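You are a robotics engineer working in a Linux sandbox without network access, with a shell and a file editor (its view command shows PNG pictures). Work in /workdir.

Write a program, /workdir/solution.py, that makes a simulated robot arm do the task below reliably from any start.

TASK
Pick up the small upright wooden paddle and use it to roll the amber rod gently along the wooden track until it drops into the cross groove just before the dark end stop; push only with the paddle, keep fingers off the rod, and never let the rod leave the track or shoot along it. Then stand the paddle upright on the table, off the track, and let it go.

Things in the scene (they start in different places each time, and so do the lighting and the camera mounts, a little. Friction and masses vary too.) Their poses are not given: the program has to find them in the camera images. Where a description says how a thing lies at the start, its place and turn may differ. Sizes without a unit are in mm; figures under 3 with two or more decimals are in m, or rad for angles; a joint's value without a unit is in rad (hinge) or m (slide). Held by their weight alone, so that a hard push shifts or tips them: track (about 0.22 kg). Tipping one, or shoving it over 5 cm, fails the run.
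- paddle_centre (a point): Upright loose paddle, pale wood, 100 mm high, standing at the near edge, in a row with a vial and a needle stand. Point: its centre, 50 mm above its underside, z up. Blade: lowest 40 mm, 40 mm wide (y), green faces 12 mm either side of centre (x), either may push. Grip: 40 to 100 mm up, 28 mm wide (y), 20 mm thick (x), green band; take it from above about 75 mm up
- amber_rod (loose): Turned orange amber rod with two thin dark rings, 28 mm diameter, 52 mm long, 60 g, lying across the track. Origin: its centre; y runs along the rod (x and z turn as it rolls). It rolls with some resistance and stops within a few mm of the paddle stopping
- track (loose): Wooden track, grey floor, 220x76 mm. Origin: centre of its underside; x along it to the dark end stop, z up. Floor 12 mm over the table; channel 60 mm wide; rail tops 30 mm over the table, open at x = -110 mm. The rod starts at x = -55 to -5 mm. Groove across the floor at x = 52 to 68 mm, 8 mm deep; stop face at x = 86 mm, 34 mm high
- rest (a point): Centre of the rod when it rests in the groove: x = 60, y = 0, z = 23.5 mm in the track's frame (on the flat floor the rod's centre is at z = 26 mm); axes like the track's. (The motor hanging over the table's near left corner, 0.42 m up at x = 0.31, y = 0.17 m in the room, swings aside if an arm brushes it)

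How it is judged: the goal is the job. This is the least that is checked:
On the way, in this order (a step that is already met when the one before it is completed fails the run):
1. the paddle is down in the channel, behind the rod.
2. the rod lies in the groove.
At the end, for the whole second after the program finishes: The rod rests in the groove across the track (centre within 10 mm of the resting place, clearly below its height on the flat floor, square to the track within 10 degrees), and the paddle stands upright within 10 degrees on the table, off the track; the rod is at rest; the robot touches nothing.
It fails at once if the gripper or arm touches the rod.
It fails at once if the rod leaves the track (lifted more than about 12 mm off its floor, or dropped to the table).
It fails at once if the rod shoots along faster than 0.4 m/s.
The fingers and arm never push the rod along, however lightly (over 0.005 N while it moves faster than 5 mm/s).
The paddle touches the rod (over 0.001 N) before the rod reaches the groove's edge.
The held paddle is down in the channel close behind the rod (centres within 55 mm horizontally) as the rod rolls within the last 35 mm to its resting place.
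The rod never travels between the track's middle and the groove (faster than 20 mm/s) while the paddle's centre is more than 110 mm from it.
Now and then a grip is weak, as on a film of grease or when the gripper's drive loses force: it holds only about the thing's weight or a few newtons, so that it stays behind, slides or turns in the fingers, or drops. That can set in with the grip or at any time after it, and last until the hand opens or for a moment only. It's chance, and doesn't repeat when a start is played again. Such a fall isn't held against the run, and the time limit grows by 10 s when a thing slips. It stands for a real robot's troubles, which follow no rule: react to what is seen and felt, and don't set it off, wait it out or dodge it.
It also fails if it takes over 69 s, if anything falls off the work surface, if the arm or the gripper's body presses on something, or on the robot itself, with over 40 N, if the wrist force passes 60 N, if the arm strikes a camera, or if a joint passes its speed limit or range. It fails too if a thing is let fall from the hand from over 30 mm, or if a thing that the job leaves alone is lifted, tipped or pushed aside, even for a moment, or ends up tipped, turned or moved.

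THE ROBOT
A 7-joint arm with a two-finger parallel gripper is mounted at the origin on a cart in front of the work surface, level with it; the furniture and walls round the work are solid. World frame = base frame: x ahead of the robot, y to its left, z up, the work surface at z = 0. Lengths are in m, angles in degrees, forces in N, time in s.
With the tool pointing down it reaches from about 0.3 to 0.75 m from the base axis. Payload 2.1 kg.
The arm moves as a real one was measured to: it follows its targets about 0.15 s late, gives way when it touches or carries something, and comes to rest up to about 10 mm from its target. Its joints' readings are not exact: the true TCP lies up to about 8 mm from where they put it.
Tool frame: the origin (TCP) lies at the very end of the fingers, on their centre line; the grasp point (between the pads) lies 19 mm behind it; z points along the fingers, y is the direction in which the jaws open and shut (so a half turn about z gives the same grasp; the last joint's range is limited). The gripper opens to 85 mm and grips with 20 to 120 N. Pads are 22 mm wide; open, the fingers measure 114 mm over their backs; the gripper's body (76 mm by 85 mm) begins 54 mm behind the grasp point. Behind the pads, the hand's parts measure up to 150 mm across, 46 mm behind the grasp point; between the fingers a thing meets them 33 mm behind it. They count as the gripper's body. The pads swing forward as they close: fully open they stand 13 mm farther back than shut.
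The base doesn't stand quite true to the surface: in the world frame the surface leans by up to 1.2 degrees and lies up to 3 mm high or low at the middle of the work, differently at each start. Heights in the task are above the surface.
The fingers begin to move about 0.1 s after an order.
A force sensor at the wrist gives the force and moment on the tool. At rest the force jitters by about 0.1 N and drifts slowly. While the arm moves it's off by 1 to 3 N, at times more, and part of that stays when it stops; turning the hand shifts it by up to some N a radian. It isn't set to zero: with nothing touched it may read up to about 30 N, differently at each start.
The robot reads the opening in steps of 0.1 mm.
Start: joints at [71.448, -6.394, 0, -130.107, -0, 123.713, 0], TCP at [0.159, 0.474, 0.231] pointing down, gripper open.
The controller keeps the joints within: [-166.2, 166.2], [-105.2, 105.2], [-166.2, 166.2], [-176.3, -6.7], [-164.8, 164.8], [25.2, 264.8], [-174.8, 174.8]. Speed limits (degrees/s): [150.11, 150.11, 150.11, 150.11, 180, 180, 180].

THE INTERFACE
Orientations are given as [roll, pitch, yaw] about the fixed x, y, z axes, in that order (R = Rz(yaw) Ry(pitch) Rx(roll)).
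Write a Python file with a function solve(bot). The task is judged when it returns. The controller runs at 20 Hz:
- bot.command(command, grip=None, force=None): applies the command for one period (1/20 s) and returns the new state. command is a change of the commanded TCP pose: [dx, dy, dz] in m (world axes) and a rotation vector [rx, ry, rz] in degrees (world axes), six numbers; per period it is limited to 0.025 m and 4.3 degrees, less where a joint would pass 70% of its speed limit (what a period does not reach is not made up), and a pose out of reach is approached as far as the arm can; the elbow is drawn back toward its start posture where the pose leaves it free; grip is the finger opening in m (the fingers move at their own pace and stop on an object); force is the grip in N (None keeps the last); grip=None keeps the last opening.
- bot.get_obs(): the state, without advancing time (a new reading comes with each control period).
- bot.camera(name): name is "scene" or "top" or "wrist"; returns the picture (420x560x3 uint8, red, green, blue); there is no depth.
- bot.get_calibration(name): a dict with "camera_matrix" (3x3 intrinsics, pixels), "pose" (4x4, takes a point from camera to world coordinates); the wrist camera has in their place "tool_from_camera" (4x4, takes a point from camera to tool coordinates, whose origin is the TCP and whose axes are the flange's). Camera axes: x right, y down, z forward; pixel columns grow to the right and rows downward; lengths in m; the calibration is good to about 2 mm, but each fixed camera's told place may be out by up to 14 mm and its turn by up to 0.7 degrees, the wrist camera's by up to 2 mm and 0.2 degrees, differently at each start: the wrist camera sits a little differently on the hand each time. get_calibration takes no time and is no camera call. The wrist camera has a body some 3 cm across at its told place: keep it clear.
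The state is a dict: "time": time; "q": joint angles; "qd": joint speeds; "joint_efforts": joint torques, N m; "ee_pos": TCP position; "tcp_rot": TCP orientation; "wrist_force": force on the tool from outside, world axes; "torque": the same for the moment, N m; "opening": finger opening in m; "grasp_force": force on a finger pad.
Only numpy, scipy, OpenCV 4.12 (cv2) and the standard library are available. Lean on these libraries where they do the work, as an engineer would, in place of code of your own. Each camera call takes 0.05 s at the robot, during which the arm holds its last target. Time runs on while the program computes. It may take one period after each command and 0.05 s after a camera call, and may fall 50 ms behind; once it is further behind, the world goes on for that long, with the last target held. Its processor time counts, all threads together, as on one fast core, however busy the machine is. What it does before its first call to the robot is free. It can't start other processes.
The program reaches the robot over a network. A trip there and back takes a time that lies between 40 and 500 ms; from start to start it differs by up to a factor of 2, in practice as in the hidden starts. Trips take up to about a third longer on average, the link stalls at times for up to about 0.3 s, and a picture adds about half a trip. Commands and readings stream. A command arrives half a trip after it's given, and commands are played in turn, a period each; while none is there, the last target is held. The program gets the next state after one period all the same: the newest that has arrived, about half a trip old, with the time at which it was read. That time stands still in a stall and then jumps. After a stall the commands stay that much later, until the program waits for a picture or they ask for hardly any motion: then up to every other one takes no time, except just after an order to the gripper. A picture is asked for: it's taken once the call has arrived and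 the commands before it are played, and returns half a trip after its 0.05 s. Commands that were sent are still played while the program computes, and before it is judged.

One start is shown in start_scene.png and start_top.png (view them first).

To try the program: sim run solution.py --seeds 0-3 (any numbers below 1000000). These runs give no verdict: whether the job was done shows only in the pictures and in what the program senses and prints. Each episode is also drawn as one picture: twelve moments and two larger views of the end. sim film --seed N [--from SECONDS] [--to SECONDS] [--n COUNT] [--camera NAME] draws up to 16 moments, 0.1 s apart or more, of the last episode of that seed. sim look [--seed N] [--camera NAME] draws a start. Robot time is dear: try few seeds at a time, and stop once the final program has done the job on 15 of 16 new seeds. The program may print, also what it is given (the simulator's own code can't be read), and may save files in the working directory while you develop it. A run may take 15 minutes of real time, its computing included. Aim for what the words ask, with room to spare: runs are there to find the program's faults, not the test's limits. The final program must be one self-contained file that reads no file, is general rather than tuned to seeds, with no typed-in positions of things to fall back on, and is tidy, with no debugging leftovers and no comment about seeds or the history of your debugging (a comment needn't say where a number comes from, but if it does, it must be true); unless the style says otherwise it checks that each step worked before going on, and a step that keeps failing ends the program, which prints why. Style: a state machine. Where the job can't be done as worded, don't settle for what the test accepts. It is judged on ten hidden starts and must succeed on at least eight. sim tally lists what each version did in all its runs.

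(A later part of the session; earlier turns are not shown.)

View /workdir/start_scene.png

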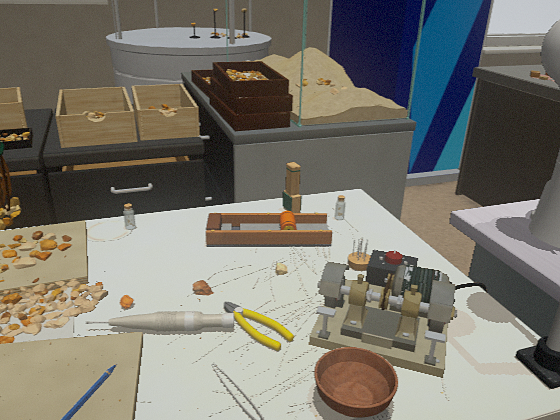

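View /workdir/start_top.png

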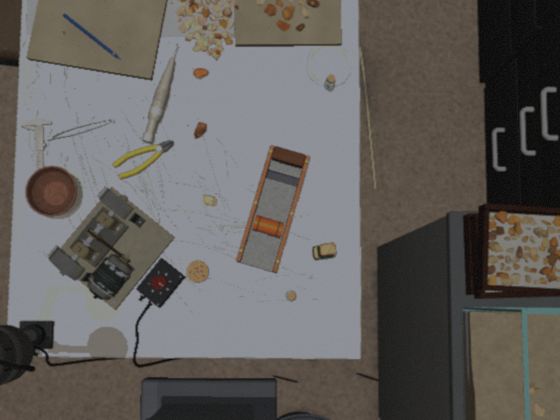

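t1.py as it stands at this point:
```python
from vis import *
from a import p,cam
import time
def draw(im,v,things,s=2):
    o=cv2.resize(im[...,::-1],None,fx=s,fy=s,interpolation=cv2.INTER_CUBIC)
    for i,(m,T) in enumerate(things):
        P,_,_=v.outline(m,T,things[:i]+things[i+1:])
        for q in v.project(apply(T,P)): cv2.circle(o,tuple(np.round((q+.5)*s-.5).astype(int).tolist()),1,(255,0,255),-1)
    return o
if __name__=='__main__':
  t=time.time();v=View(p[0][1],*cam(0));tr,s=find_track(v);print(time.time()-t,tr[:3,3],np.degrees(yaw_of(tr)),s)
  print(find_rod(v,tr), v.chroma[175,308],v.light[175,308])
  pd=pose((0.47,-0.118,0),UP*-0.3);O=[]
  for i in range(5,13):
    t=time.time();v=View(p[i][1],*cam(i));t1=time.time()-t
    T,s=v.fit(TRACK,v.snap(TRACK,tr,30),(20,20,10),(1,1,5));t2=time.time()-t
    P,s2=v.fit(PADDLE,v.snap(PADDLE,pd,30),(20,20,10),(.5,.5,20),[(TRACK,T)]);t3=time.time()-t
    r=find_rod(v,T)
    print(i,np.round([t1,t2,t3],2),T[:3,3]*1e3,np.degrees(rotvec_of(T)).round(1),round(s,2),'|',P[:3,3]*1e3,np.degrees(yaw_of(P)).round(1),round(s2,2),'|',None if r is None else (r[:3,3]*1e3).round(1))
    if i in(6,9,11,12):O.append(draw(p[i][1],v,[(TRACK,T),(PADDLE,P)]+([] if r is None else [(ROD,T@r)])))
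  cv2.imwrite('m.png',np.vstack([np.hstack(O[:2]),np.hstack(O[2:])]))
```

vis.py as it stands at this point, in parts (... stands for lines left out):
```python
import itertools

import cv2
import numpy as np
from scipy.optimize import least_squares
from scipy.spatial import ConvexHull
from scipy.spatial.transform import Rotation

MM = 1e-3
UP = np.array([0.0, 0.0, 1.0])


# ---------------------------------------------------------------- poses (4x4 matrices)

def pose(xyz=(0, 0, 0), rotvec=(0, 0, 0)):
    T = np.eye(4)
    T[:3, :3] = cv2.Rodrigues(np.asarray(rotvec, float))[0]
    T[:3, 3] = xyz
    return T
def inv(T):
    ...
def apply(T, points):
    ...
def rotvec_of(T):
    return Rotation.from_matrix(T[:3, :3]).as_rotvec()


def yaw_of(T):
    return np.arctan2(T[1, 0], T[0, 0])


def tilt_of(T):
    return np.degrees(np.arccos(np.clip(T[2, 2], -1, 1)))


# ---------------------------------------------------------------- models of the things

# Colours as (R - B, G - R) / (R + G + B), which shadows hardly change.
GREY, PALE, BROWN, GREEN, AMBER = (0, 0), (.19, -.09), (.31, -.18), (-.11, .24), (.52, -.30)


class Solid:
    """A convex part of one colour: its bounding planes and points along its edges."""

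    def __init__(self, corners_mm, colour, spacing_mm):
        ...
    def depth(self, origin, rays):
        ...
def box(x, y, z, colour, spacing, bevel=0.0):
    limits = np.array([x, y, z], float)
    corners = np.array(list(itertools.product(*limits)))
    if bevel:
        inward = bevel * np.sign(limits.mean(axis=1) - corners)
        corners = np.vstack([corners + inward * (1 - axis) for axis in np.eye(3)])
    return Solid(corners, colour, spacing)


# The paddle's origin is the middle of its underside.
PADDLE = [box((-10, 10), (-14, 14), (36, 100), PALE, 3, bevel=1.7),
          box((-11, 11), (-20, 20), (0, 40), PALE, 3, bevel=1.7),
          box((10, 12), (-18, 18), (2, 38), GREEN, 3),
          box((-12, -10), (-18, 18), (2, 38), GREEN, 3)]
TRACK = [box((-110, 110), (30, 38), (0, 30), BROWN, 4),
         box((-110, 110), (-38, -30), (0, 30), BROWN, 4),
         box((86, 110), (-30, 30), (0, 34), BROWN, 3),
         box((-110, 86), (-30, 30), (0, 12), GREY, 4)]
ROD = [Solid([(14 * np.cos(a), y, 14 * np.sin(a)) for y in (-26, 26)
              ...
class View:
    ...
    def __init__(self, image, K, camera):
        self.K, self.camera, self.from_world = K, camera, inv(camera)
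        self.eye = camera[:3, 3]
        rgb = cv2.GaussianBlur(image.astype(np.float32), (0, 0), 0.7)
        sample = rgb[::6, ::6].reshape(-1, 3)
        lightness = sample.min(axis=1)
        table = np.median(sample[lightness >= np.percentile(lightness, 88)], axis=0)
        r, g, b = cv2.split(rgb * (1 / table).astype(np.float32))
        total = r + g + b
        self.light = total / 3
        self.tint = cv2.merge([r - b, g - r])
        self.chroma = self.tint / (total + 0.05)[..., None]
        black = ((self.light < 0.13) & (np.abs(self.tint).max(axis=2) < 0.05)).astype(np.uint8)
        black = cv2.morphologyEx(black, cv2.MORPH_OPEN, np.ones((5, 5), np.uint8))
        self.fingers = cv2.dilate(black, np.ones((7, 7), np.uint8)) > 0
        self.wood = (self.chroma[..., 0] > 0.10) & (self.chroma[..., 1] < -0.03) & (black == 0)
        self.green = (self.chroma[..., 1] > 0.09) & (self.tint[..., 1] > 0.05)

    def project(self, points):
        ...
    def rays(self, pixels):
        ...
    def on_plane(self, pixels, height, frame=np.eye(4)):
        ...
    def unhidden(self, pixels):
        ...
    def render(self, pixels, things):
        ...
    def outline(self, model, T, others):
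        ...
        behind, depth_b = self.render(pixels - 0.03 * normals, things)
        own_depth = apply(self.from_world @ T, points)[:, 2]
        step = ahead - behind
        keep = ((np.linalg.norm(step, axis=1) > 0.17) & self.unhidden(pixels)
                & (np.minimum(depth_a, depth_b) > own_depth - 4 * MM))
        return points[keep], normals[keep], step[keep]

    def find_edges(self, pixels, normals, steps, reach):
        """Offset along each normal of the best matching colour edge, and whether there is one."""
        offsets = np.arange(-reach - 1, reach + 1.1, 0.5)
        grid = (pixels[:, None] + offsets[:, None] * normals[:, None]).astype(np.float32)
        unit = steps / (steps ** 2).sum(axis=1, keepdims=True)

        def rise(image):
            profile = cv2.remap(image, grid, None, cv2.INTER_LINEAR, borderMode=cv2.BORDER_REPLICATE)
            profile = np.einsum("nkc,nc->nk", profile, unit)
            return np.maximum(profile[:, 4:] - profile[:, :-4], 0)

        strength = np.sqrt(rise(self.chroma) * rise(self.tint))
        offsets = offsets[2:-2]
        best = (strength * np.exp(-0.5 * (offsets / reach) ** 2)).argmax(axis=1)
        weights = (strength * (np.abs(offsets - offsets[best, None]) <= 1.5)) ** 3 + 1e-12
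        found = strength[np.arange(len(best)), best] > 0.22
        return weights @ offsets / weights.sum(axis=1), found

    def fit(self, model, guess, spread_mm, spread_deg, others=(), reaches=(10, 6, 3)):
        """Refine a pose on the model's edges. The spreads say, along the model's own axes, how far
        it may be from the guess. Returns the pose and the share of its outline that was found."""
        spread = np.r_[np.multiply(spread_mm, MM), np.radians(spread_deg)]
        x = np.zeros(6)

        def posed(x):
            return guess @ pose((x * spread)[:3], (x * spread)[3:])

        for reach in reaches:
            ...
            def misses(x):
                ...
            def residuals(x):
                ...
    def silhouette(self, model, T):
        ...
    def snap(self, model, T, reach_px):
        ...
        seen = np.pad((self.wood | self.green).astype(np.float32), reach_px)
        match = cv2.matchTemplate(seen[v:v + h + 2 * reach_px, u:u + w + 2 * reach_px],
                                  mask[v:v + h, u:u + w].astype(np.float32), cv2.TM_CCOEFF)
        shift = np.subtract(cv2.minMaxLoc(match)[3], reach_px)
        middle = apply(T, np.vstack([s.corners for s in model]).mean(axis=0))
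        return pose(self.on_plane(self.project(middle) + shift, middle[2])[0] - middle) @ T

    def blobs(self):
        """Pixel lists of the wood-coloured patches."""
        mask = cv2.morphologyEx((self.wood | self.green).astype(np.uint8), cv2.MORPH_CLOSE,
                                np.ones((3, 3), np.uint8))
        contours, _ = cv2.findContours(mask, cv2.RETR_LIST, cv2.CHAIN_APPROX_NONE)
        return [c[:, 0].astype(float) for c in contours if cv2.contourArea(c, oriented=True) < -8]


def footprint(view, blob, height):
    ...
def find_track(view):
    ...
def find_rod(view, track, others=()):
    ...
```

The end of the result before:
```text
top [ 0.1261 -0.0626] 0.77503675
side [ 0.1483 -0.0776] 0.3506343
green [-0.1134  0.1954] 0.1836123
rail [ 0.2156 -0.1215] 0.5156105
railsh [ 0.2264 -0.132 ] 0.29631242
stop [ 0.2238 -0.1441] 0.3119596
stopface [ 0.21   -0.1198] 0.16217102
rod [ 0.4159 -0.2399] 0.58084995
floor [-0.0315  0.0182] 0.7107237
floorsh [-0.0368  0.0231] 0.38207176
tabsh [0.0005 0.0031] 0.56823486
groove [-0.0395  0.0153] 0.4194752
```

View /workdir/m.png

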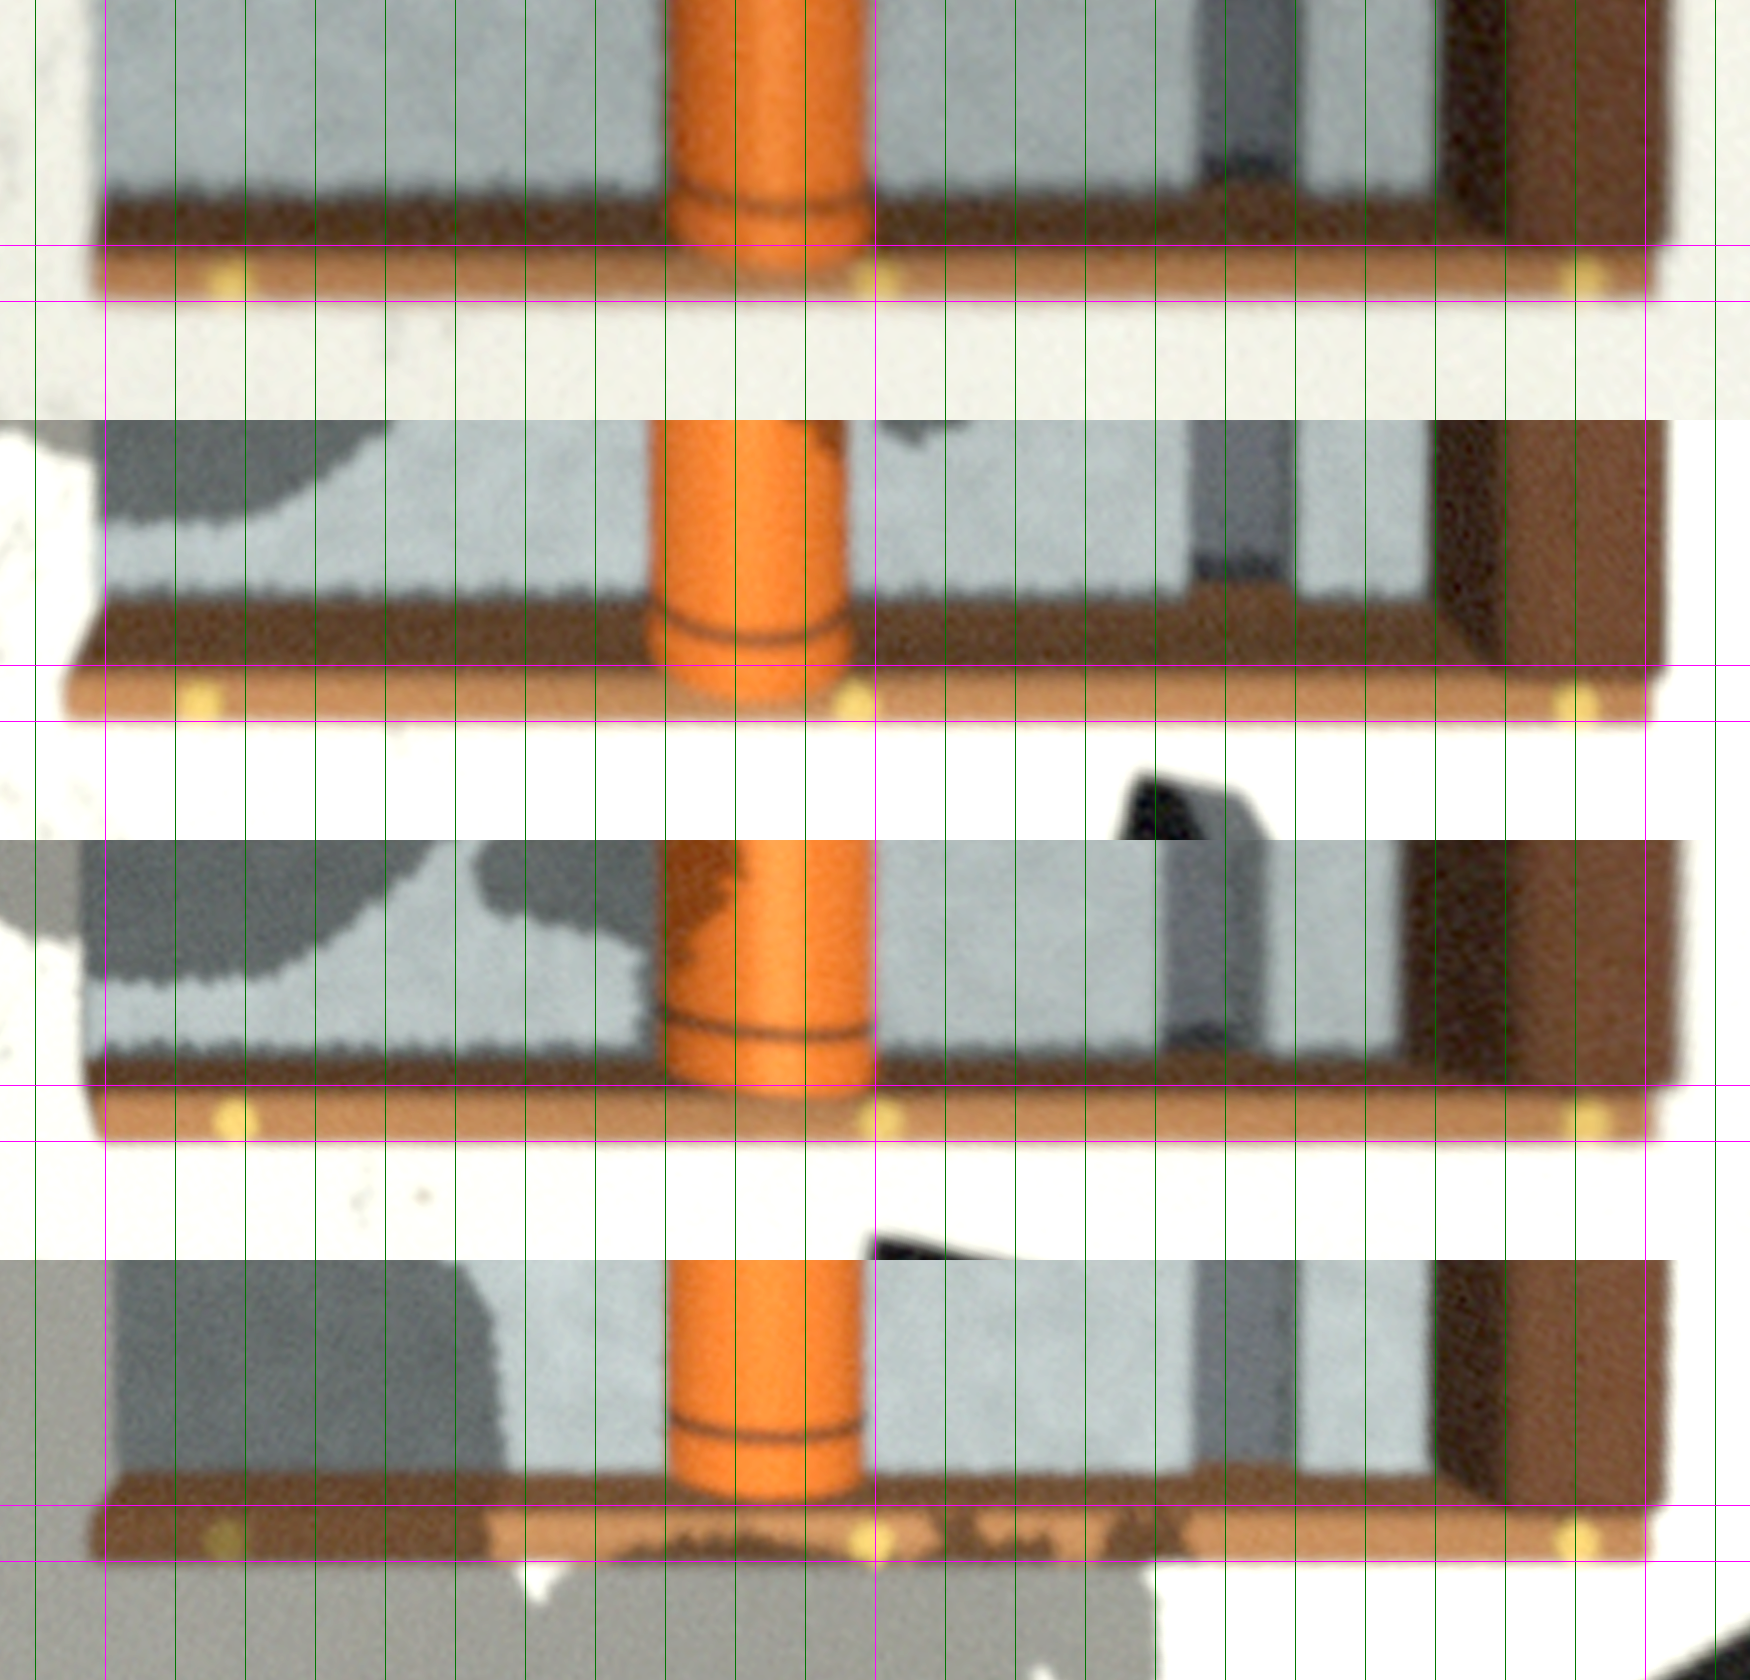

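```bash
cd /workdir; python3 - <<'E'
s=open('vis.py').read()
s=s.replace("(.19, -.09), (.31, -.18), (-.11, .24), (.52, -.30)","(.135, -.07), (.22, -.125), (-.11, .19), (.41, -.24)")
s=s.replace("> 0.17) &","> 0.13) &").replace("> 0.10) & (self.chroma[..., 1] < -0.03)","> 0.065) & (self.chroma[..., 1] < -0.025)").replace("0] > 0.42","0] > 0.32").replace("1] > 0.09) & (self.tint[..., 1] > 0.05","1] > 0.08) & (self.tint[..., 1] > 0.04")
s=s.replace("""        weights = (strength * (np.abs(offsets - offsets[best, None]) <= 1.5)) ** 3 + 1e-12
""","""        sharp=[strength,rise(self.tint),np.linalg.norm(np.diff(cv2.remap(self.rgb,grid,None,1)[:,1:-1].reshape(len(grid),-1,3),axis=1)[:,:-1]+np.diff(cv2.remap(self.rgb,grid,None,1)[:,1:-1],axis=1)[:,1:],axis=2)][MODE[0]]
        weights = (sharp * (np.abs(offsets - offsets[best, None]) <= 2)) ** 3 + 1e-12
""").replace("        total = r + g + b\n","        total = r + g + b\n        self.rgb=cv2.merge([r,g,b])\n").replace("MM = 1e-3","MODE=[0]\nMM = 1e-3")
open('vis.py','w').write(s)
E
cat > t3.py <<'E'
from vis import *
from t1 import *
tr=pose((.617,-.198,0),UP*np.radians(-31.7));pd=pose((0.473,-0.095,0),UP*-0.3)
for m in (0,1,2):
  MODE[0]=m;O=[]
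  for i in range(5,13):
    v=View(p[i][1],*cam(i))
    T,s=v.fit(TRACK,tr,(20,20,10),(1,1,5),reaches=(14,8,4,3))
    P,s2=v.fit(PADDLE,v.snap(PADDLE,pd,30),(20,20,10),(.5,.5,20),[(TRACK,T)])
    r=find_rod(v,T)
    print(m,i,(T[:3,3]*1e3).round(1),np.degrees(rotvec_of(T)).round(1),round(s,2),'|',(P[:3,3]*1e3).round(1),np.degrees(yaw_of(P)).round(1),round(s2,2),'|',None if r is None else (r[:3,3]*1e3).round(1))
    if i in (6,8,9,10,11,12):
        u,w=(v.project(apply(P,[0,0,.05]))*6).astype(int);w=max(w,330);u=max(u,330)
        O.append(draw(p[i][1],v,[(TRACK,T),(PADDLE,P)],6)[w-330:w+330,u-330:u+330])
cv2.imwrite('m.png',np.vstack([np.hstack(O[:3]),np.hstack(O[3:])]))
E
OMP_NUM_THREADS=1 python3 t3.py
```

View /workdir/m.png

```text
0 5 [ 618.7 -201.6   -1.8] [  1.3  -0.4 -31.8] 0.91 | [475.1 -97.6  -6.9] -19.7 0.7 | [-14.1   0.   25. ]
0 6 [ 618.8 -199.8    2.7] [  1.1  -0.2 -31.7] 0.93 | [480.5 -96.9  -9.9] -15.9 0.83 | [-13.6   0.   25. ]
0 7 [ 616.3 -198.1   -0.9] [  1.3  -0.8 -31.8] 0.9 | [471.9 -93.6  -5.2] -9.7 0.68 | [-14.1  -0.   25. ]
0 8 [ 617.4 -196.    -0.7] [  1.1  -0.2 -31.5] 0.82 | [475.3 -89.   -8.5] -16.8 0.76 | [-12.    0.   25.1]
0 9 [ 619.2 -194.8   -3. ] [  0.9  -0.4 -31.7] 0.68 | [470.4 -91.   -0.5] -7.7 0.74 | [-17.4   0.   25. ]
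0 10 [ 616.4 -198.2    1.9] [  0.4  -0.3 -31.9] 0.9 | [473.  -93.4  -5.6] -14.3 0.77 | [-13.7   0.   25. ]
0 11 [ 614.1 -201.     0.1] [ -1.6   0.6 -32. ] 0.88 | [466.  -96.4  -3.9] -16.2 0.85 | [-15.1  -0.   24.9]
0 12 [ 620.2 -207.7   -2.1] [ -1.2  -0.1 -31.6] 0.72 | [ 470.4 -101.9   -2.2] -17.7 0.78 | [-18.   -0.   25.1]
1 5 [ 618.4 -201.4   -0.9] [  1.4  -0.5 -31.8] 0.9 | [474.9 -97.7  -6.3] -19.8 0.68 | [-14.1   0.   25. ]
1 6 [ 618.5 -199.5    3.1] [  1.2  -0.1 -31.6] 0.94 | [479.5 -97.   -7.9] -15.8 0.84 | [-13.6   0.   25. ]
1 7 [ 615.7 -198.4    0.2] [  1.2  -0.7 -31.8] 0.9 | [471.8 -94.   -4.6] -9.7 0.68 | [-14.1  -0.   25. ]
1 8 [ 617. -196.    0.] [  1.2  -0.3 -31.4] 0.88 | [475.1 -89.2  -8.1] -16.7 0.74 | [-12.    0.   25.1]
1 9 [ 618.8 -194.9   -2.3] [  0.9  -0.4 -31.7] 0.67 | [470.5 -91.4  -0.2] -8.6 0.74 | [-17.3   0.   25. ]
1 10 [ 616.3 -198.2    2.4] [  0.4  -0.2 -31.8] 0.89 | [473.1 -93.9  -4.4] -14.0 0.81 | [-13.9  -0.   25. ]
1 11 [ 614.1 -201.     0.4] [ -1.7   0.6 -31.9] 0.88 | [466.7 -96.6  -2.9] -15.9 0.85 | [-15.1  -0.   25. ]
1 12 [ 618.9 -206.9   -1.4] [ -1.4  -0.2 -31.6] 0.77 | [ 470.5 -101.8   -2.1] -18.5 0.72 | [-16.7  -0.   25.1]
2 5 [ 616.4 -201.5    1.4] [  0.2  -0.7 -32. ] 0.9 | [474.1 -98.8  -1.5] -16.5 0.8 | [-14.3  -0.   25. ]
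2 6 [ 616.8 -198.9    3.2] [  0.5  -0.  -31.6] 0.94 | [477.9 -97.1  -4.9] -16.3 0.89 | [-12.   0.  25.]
2 7 [ 614.7 -199.2    2. ] [  0.4  -0.6 -31.9] 0.91 | [472.1 -96.7   1.1] -13.1 0.7 | [-14.4   0.   25. ]
2 8 [ 614.9 -196.7    2.7] [  0.9  -0.3 -31.6] 0.92 | [472.7 -94.2   0.3] -16.4 0.81 | [-12.2   0.   25.1]
2 9 [ 615.1 -195.9    2.3] [  0.8  -0.4 -31.6] 0.88 | [470.4 -91.4  -0.3] -14.3 0.79 | [-15.2   0.   25. ]
2 10 [ 615.3 -198.3    3.7] [ -0.4  -0.2 -31.9] 0.9 | [473.4 -95.1  -1.5] -15.2 0.85 | [-13.6   0.   25. ]
2 11 [ 613.7 -199.6    2.7] [ -0.2  -0.  -31.9] 0.9 | [468.4 -97.   -0.2] -16.3 0.9 | [-14.4   0.   25. ]
2 12 [ 614.6 -202.     3.9] [ -1.2  -0.4 -31.7] 0.92 | [ 471.3 -100.9   -0.6] -15.9 0.71 | [-13.9  -0.   25. ]
```

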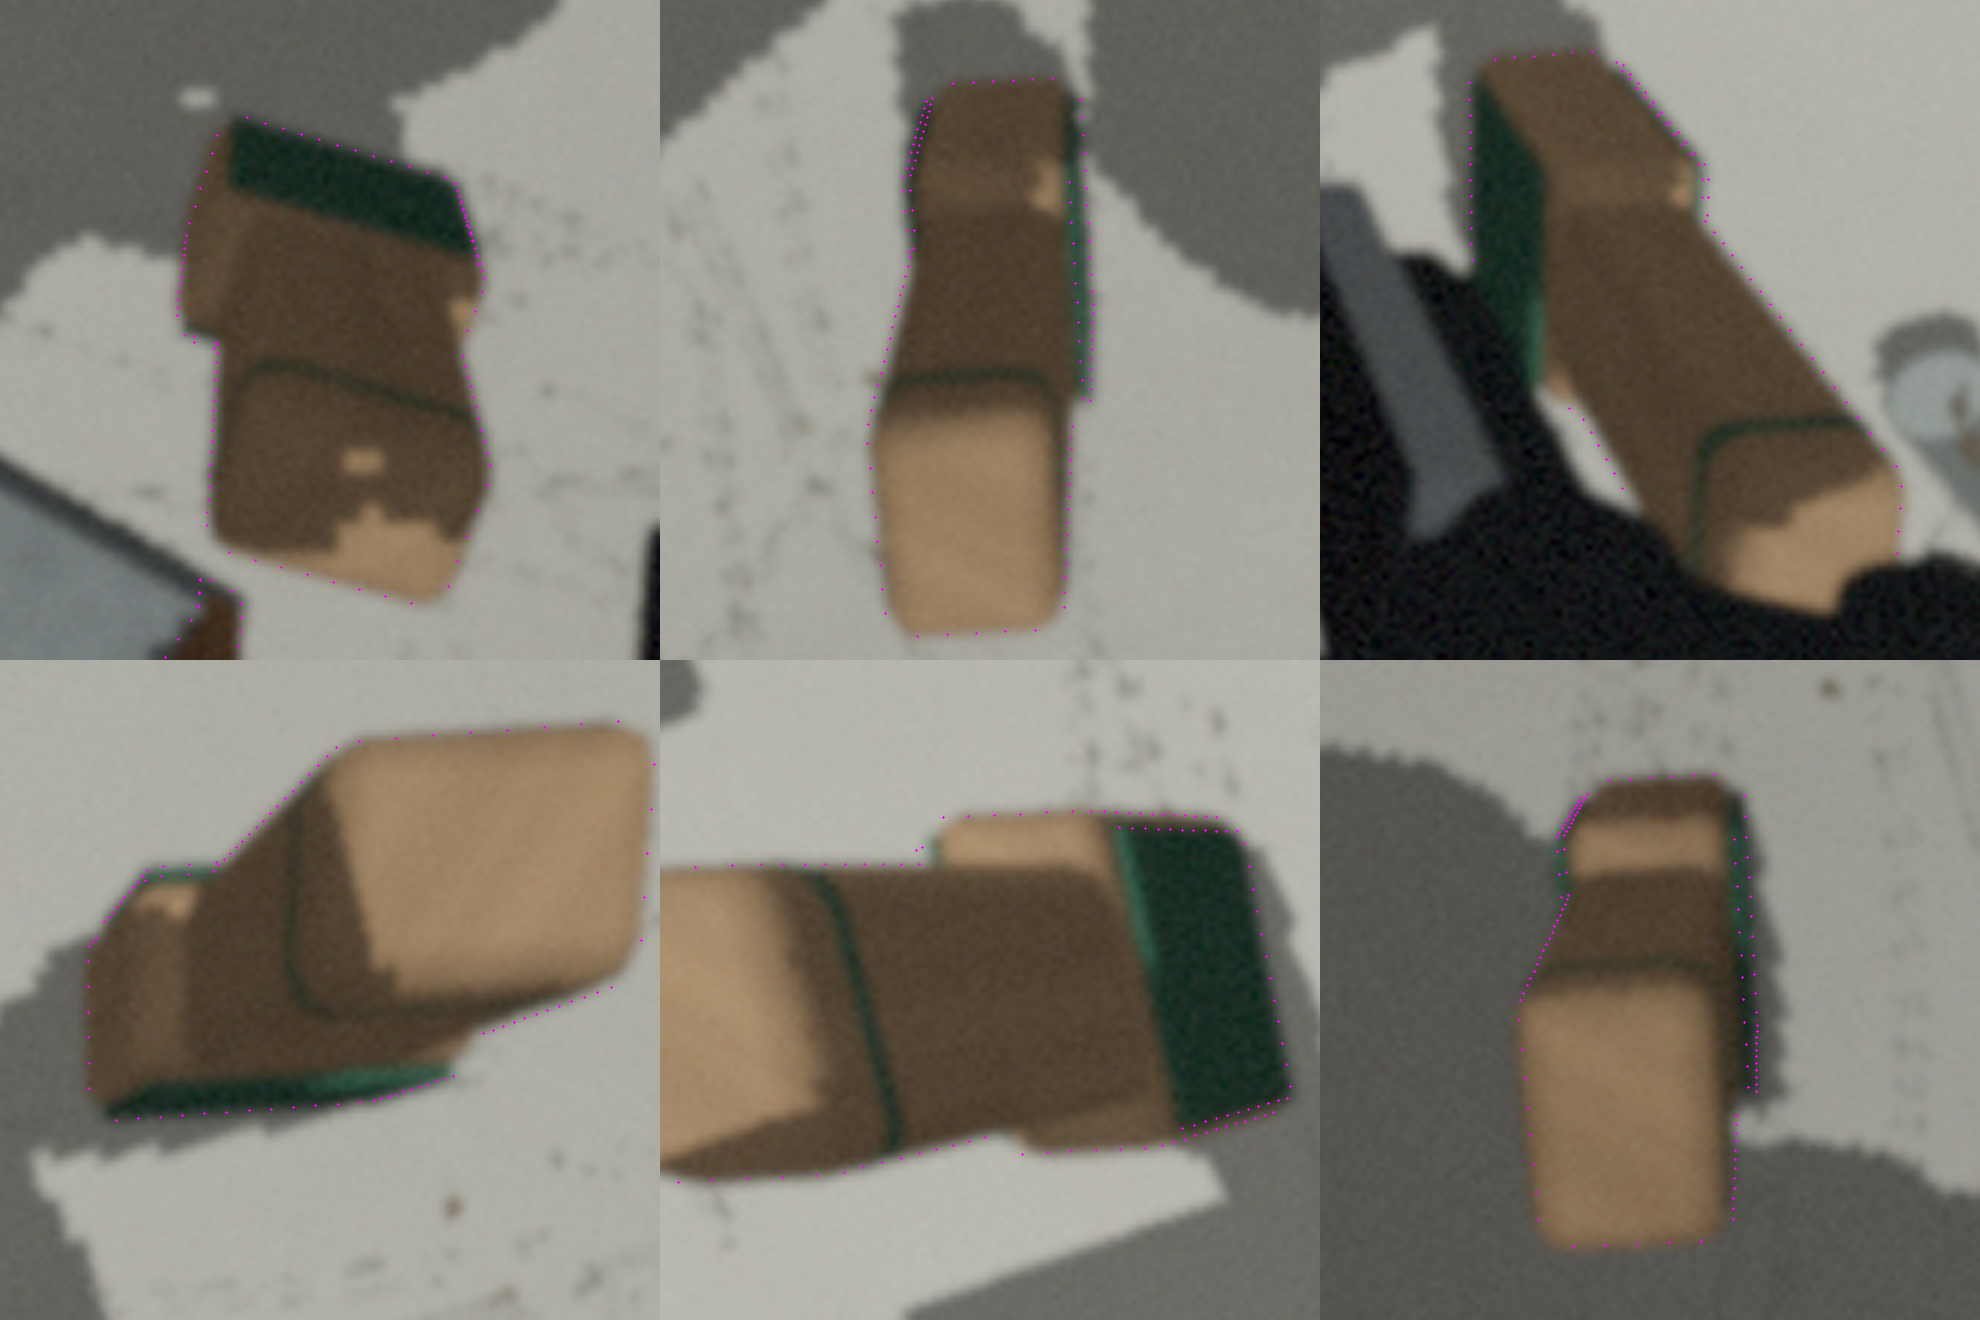

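```bash
cd /workdir; python3 - <<'E'
import re
s=open('vis.py').read()
s=s.replace("MODE=[0]\n","").replace("self.rgb=cv2.merge([r,g,b])","self.rgb = cv2.merge([r, g, b])")
a=s.index("    def find_edges");b=s.index("    def fit(")
s=s[:a]+'''    def find_edges(self, pixels, normals, steps, reach):
        """Offset along each normal of the best matching colour edge, and whether there is one."""
        offsets = np.arange(-reach - 1, reach + 1.1, 0.5)
        grid = (pixels[:, None] + offsets[:, None] * normals[:, None]).astype(np.float32)
        offsets = offsets[2:-2]
        unit = steps / (steps ** 2).sum(axis=1, keepdims=True)

        def change(image):
            profile = cv2.remap(image, grid, None, cv2.INTER_LINEAR, borderMode=cv2.BORDER_REPLICATE)
            return profile[:, 4:] - profile[:, :-4]

        def rise(image):
            return np.maximum(np.einsum("nkc,nc->nk", change(image), unit), 0)

        # The colour ratios pick the edge; the plain colour gradient places it without their bias.
        strength = np.sqrt(rise(self.chroma) * rise(self.tint))
        best = (strength * np.exp(-0.5 * (offsets / reach) ** 2)).argmax(axis=1)
        near = np.abs(offsets - offsets[best, None]) <= 2
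        weights = (np.linalg.norm(change(self.rgb), axis=2) * near) ** 4 + 1e-12
        found = strength[np.arange(len(best)), best] > 0.22
        return weights @ offsets / weights.sum(axis=1), found

'''+s[b:]
s=s.replace("(36, 100), PALE, 3, bevel=1.7","(36, 100), PALE, 3, bevel=2.0").replace("box((-11, 11), (-20, 20), (0, 40), PALE, 3, bevel=1.7)","box((-10, 10), (-20, 20), (0, 40), PALE, 3, bevel=1.2)").replace("(-18, 18), (2, 38)","(-18.5, 18.5), (1.5, 38.5)")
s=s.replace("from scipy.spatial import ConvexHull","from scipy.sparse import coo_matrix\nfrom scipy.sparse.csgraph import dijkstra\nfrom scipy.spatial import ConvexHull")
s=s.replace('''def tilt_of(T):''','''def levelled(T):
    return pose(T[:3, 3], UP * yaw_of(T))


def shifted(T, change):
    """T moved by change[:3] and turned about its own origin by change[3:], in world axes."""
    return pose(T[:3, 3] + change[:3], change[3:]) @ pose(rotvec=rotvec_of(T))


def difference(A, B):
    """The change that shifts B onto A."""
    return np.r_[A[:3, 3] - B[:3, 3], rotvec_of(A @ inv(B))]


def tilt_of(T):''')
s=s.replace('''    def blobs(self):''','''    def overlap(self, model, T):
        """Intersection over union of a silhouette and the wood in and just round it."""
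        mask = self.silhouette(model, T)
        seen = (self.wood | self.green) & (cv2.dilate(mask, np.ones((11, 11), np.uint8)) > 0)
        return np.count_nonzero(seen & (mask > 0)) / max(np.count_nonzero(seen | (mask > 0)), 1)

    def blobs(self):''')
s+='''

def find_paddles(view, track):
    """Poses of an upright paddle in the top picture, the likeliest first."""
    fits = []
    for blob in view.blobs():
        centre, length, width, heading = footprint(view, blob, 60 * MM)
        near = np.linalg.norm(centre - apply(track, (-0.11, 0, 0))[:2]) < 0.30
        if near and 0.028 < length < 0.075 and 0.015 < width < 0.05:
            starts = [pose((*centre, track[2, 3]), UP * (heading + np.pi / 2 + turn))
                      for turn in (0, -0.5, 0.5)]
            tries = [view.fit(PADDLE, T, (8, 8, .5), (.1, .1, 20), reaches=(4, 2)) for T in starts]
            fits.append(max(((support * view.overlap(PADDLE, T), T) for T, support in tries),
                            key=lambda fit: fit[0]))
    return [T for _, T in sorted(fits, key=lambda fit: -fit[0])]


# ---------------------------------------------------------------- route over the table

def plan_route(view, track, paddle):
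    """Corners (x, y in the track's frame) of a way from the paddle to the mouth of the track that
    keeps clear of everything in the top picture; None if there is none."""
    cell, half = 4 * MM, 80
    axis = np.arange(-half, half + 1) * cell
    grid = np.dstack(np.meshgrid(axis + MOUTH_X, axis, indexing="ij"))
    n = len(axis)

    things = ((np.abs(view.chroma).max(axis=2) > 0.065) | (view.light < 0.35)).astype(np.uint8)
    things = cv2.morphologyEx(things, cv2.MORPH_OPEN, np.ones((2, 2), np.uint8))
    known = view.silhouette(PADDLE, paddle) | view.silhouette(TRACK, track)
    things[cv2.dilate(known, np.ones((9, 9), np.uint8)) > 0] = 0
    things = cv2.dilate(things, np.ones((5, 5), np.uint8))
    pixels = view.project(apply(track, np.dstack([grid, np.full((n, n), 25 * MM)])))
    taken = cv2.remap(things, pixels.astype(np.float32), None, cv2.INTER_NEAREST, borderValue=1)
    room = np.minimum(cv2.distanceTransform(1 - taken, cv2.DIST_L2, 5) * cell, gap_to_track(grid))

    here = (inv(track) @ paddle)[:2, 3]
    start = tuple(np.round((here - (MOUTH_X, 0)) / cell).astype(int).clip(-half, half) + half)
    near_start = np.linalg.norm(grid - here, axis=2) < 30 * MM
    free = (room >= PADDLE_ROOM) | (near_start & (room >= room[start]))
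    cost = (1 + (np.maximum(50 * MM - room, 0) / (12 * MM)) ** 2).ravel()

    index = np.arange(n * n).reshape(n, n)
    inner = index[1:-1, 1:-1][free[1:-1, 1:-1]]
    moves = ((0, 1), (1, 0), (1, 1), (1, -1))
    a = np.tile(inner, len(moves))
    b = np.concatenate([inner + i * n + j for i, j in moves])
    length = np.repeat(np.linalg.norm(moves, axis=1), len(inner))
    ok = free.ravel()[b]
    graph = coo_matrix(((length * (cost[a] + cost[b]))[ok], (a[ok], b[ok])), shape=(n * n, n * n))
    total, towards = dijkstra(graph.tocsr(), directed=False, indices=index[half, half],
                              return_predecessors=True)
    if not np.isfinite(total[index[start]]):
        return None
    way = [index[start]]
    while towards[way[-1]] >= 0:
        way.append(towards[way[-1]])
    points = np.vstack([here, grid.reshape(-1, 2)[way]]).astype(np.float32)
    return cv2.approxPolyDP(points / MM, 4, False)[:, 0].astype(float) * MM


def gap_to_track(xy):
    """Distance from points in the track's frame to its footprint."""
    return np.linalg.norm(np.maximum(np.abs(xy) - (0.110, 0.038), 0), axis=-1)
'''
s=s.replace("UP = np.array([0.0, 0.0, 1.0])\n","""UP = np.array([0.0, 0.0, 1.0])
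MOUTH_X = -140 * MM
PADDLE_ROOM = 28 * MM
""")
open('vis.py','w').write(s)
E
for s in $(seq 18 39); do sim look --seed $s --camera top >/dev/null; done
cat > t4.py <<'E'
from vis import *
from t1 import *
import glob
O=[]
fs=[f'pics/look_{i}.png' for i in list(range(1,7))+list(range(9,45))]
import os
for f in [f for f in fs if os.path.exists(f)][:40]:
    im=cv2.imread(f)[...,::-1].copy();t=time.time();v=View(im,*cam(0));tr,s=find_track(v);t1=time.time()-t
    P=find_paddles(v,tr);t2=time.time()-t;r=plan_route(v,tr,P[0]);t3=time.time()-t
    print(f,round(s,2),round(np.degrees(yaw_of(tr))),[(round(v.overlap(PADDLE,T),2),round(v.fit(PADDLE,T,(1,1,1),(.1,.1,1),reaches=(2,))[1],2)) for T in P],round(np.degrees(yaw_of(P[0]))%180),None if r is None else len(r),np.round([t1,t2,t3],2))
    o=cv2.resize(im[...,::-1],None,fx=1,fy=1)
    cv2.circle(o,tuple(v.project(P[0][:3,3]).astype(int).tolist()),16,(255,0,255),1)
    if r is not None: cv2.polylines(o,[v.project(apply(tr,np.c_[r,r[:,0]*0])).astype(np.int32)],False,(0,0,255),2)
    O.append(cv2.convertScaleAbs(o[110:360,160:400],alpha=1.3))
cv2.imwrite('m.png',np.vstack([np.hstack(O[k:k+8]) for k in range(0,40,8)]))
E
OMP_NUM_THREADS=1 python3 t4.py
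```

View /workdir/m.png

```text
pics/look_1.png 0.95 -32 [(np.float64(0.65), 0.51), (np.float64(0.63), 0.33), (np.float64(0.37), 0.21), (np.float64(0.24), 0.21)] 164 3 [0.13 0.27 0.29]
pics/look_2.png 0.98 -27 [(np.float64(0.69), 0.6), (np.float64(0.76), 0.4), (np.float64(0.24), 0.22), (np.float64(0.26), 0.18)] 153 3 [0.1  0.25 0.27]
pics/look_3.png 0.88 -21 [(np.float64(0.66), 0.56), (np.float64(0.66), 0.35), (np.float64(0.31), 0.23), (np.float64(0.23), 0.01)] 155 3 [0.11 0.24 0.25]
pics/look_4.png 0.94 -27 [(np.float64(0.7), 0.57), (np.float64(0.55), 0.37), (np.float64(0.34), 0.25), (np.float64(0.26), 0.22)] 12 7 [0.11 0.22 0.24]
pics/look_5.png 0.97 -23 [(np.float64(0.69), 0.54), (np.float64(0.59), 0.31), (np.float64(0.46), 0.27), (np.float64(0.58), 0.21), (np.float64(0.26), 0.06)] 12 2 [0.05 0.21 0.22]
pics/look_6.png 0.83 -25 [(np.float64(0.74), 0.52), (np.float64(0.7), 0.5), (np.float64(0.47), 0.36), (np.float64(0.59), 0.26), (np.float64(0.44), 0.32), (np.float64(0.26), 0.06)] 177 None [0.05 0.21 0.22]
pics/look_9.png 0.94 -16 [(np.float64(0.69), 0.64), (np.float64(0.49), 0.38), (np.float64(0.23), 0.16)] 5 5 [0.07 0.17 0.18]
pics/look_10.png 0.96 -26 [(np.float64(0.71), 0.48), (np.float64(0.54), 0.37), (np.float64(0.46), 0.36), (np.float64(0.51), 0.2), (np.float64(0.27), 0.23)] 164 4 [0.07 0.22 0.23]
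pics/look_11.png 0.93 -14 [(np.float64(0.78), 0.65), (np.float64(0.58), 0.32), (np.float64(0.45), 0.35), (np.float64(0.3), 0.22)] 180 4 [0.05 0.16 0.17]
pics/look_12.png 0.85 -17 [(np.float64(0.71), 0.57), (np.float64(0.51), 0.31), (np.float64(0.49), 0.36), (np.float64(0.5), 0.21), (np.float64(0.28), 0.22)] 165 3 [0.05 0.18 0.2 ]
pics/look_13.png 0.89 -18 [(np.float64(0.63), 0.41), (np.float64(0.65), 0.23)] 2 4 [0.08 0.15 0.16]
pics/look_14.png 0.92 -32 [(np.float64(0.75), 0.65), (np.float64(0.76), 0.29), (np.float64(0.33), 0.21), (np.float64(0.24), 0.02)] 165 4 [0.05 0.16 0.18]
pics/look_15.png 0.98 -30 [(np.float64(0.66), 0.7), (np.float64(0.69), 0.27), (np.float64(0.42), 0.26), (np.float64(0.41), 0.16), (np.float64(0.24), 0.18)] 5 8 [0.05 0.18 0.19]
pics/look_16.png 0.95 -25 [(np.float64(0.62), 0.59), (np.float64(0.77), 0.4), (np.float64(0.24), 0.14)] 27 3 [0.11 0.2  0.22]
pics/look_17.png 0.83 -13 [(np.float64(0.6), 0.59), (np.float64(0.6), 0.31), (np.float64(0.27), 0.24)] 165 6 [0.08 0.18 0.19]
pics/look_18.png 0.94 -20 [(np.float64(0.65), 0.66), (np.float64(0.72), 0.27), (np.float64(0.38), 0.15), (np.float64(0.25), 0.21)] 171 3 [0.1  0.21 0.22]
pics/look_19.png 0.95 -25 [(np.float64(0.66), 0.57), (np.float64(0.69), 0.35), (np.float64(0.55), 0.23), (np.float64(0.53), 0.2), (np.float64(0.26), 0.24)] 8 None [0.08 0.21 0.22]
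pics/look_20.png 0.97 -14 [(np.float64(0.62), 0.49), (np.float64(0.58), 0.3), (np.float64(0.26), 0.18)] 149 4 [0.1  0.19 0.21]
pics/look_22.png 0.87 -20 [(np.float64(0.62), 0.4), (np.float64(0.53), 0.4), (np.float64(0.26), 0.22), (np.float64(0.24), 0.2)] 168 3 [0.05 0.16 0.17]
pics/look_23.png 0.87 -16 [(np.float64(0.65), 0.59), (np.float64(0.68), 0.26), (np.float64(0.29), 0.22)] 159 12 [0.05 0.13 0.14]
pics/look_24.png 0.94 -20 [(np.float64(0.69), 0.56), (np.float64(0.63), 0.23), (np.float64(0.34), 0.22), (np.float64(0.24), 0.12)] 176 4 [0.08 0.2  0.22]
pics/look_25.png 0.93 -31 [(np.float64(0.65), 0.57), (np.float64(0.69), 0.37), (np.float64(0.38), 0.09)] 178 4 [0.05 0.14 0.15]
pics/look_26.png 0.85 -19 [(np.float64(0.65), 0.57), (np.float64(0.74), 0.26), (np.float64(0.56), 0.23), (np.float64(0.26), 0.04)] 165 3 [0.05 0.16 0.17]
pics/look_27.png 0.92 -31 [(np.float64(0.66), 0.66), (np.float64(0.62), 0.3), (np.float64(0.34), 0.27), (np.float64(0.23), 0.12)] 174 4 [0.11 0.22 0.23]
pics/look_28.png 0.96 -22 [(np.float64(0.43), 0.66), (np.float64(0.7), 0.36), (np.float64(0.46), 0.22), (np.float64(0.27), 0.22)] 166 2 [0.1  0.22 0.23]
pics/look_29.png 0.82 -31 [(np.float64(0.69), 0.54), (np.float64(0.53), 0.35), (np.float64(0.22), 0.15)] 147 3 [0.11 0.2  0.21]
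pics/look_30.png 0.94 -17 [(np.float64(0.67), 0.62), (np.float64(0.55), 0.36), (np.float64(0.42), 0.23), (np.float64(0.24), 0.17)] 168 4 [0.05 0.17 0.18]
pics/look_31.png 0.89 -26 [(np.float64(0.66), 0.61), (np.float64(0.65), 0.28), (np.float64(0.47), 0.25), (np.float64(0.47), 0.21), (np.float64(0.25), 0.18)] 171 4 [0.08 0.23 0.25]
pics/look_32.png 0.96 -30 [(np.float64(0.64), 0.65), (np.float64(0.53), 0.36), (np.float64(0.44), 0.31), (np.float64(0.24), 0.03)] 39 None [0.04 0.16 0.17]
pics/look_33.png 0.94 -19 [(np.float64(0.63), 0.53), (np.float64(0.67), 0.41), (np.float64(0.26), 0.2)] 24 None [0.05 0.14 0.15]
pics/look_34.png 0.86 -21 [(np.float64(0.58), 0.51), (np.float64(0.56), 0.26)] 1 None [0.07 0.14 0.15]
pics/look_35.png 0.93 -22 [(np.float64(0.71), 0.59), (np.float64(0.71), 0.25), (np.float64(0.53), 0.23), (np.float64(0.26), 0.22)] 26 4 [0.04 0.16 0.18]
pics/look_36.png 0.96 -30 [(np.float64(0.69), 0.58), (np.float64(0.55), 0.38), (np.float64(0.45), 0.28), (np.float64(0.42), 0.25), (np.float64(0.24), 0.11)] 1 None [0.04 0.2  0.21]
pics/look_37.png 0.92 -26 [(np.float64(0.66), 0.53), (np.float64(0.57), 0.43), (np.float64(0.4), 0.22), (np.float64(0.27), 0.22)] 157 None [0.07 0.19 0.2 ]
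pics/look_38.png 0.94 -17 [(np.float64(0.7), 0.48), (np.float64(0.77), 0.36), (np.float64(0.44), 0.21)] 19 None [0.08 0.17 0.18]
pics/look_39.png 0.88 -13 [(np.float64(0.55), 0.47), (np.float64(0.5), 0.37), (np.float64(0.22), 0.05)] 161 4 [0.05 0.14 0.15]
pics/look_40.png 0.95 -23 [(np.float64(0.77), 0.63), (np.float64(0.77), 0.42), (np.float64(0.61), 0.23), (np.float64(0.29), 0.22)] 172 3 [0.07 0.18 0.2 ]
pics/look_41.png 0.91 -18 [(np.float64(0.67), 0.61), (np.float64(0.62), 0.25), (np.float64(0.46), 0.3), (np.float64(0.49), 0.22)] 21 3 [0.05 0.16 0.17]
pics/look_42.png 0.91 -19 [(np.float64(0.72), 0.59), (np.float64(0.69), 0.41), (np.float64(0.5), 0.21), (np.float64(0.27), 0.19)] 159 None [0.07 0.19 0.2 ]
pics/look_43.png 0.94 -25 [(np.float64(0.7), 0.65), (np.float64(0.7), 0.24), (np.float64(0.63), 0.27), (np.float64(0.27), 0.22)] 19 None [0.1  0.22 0.24]
```

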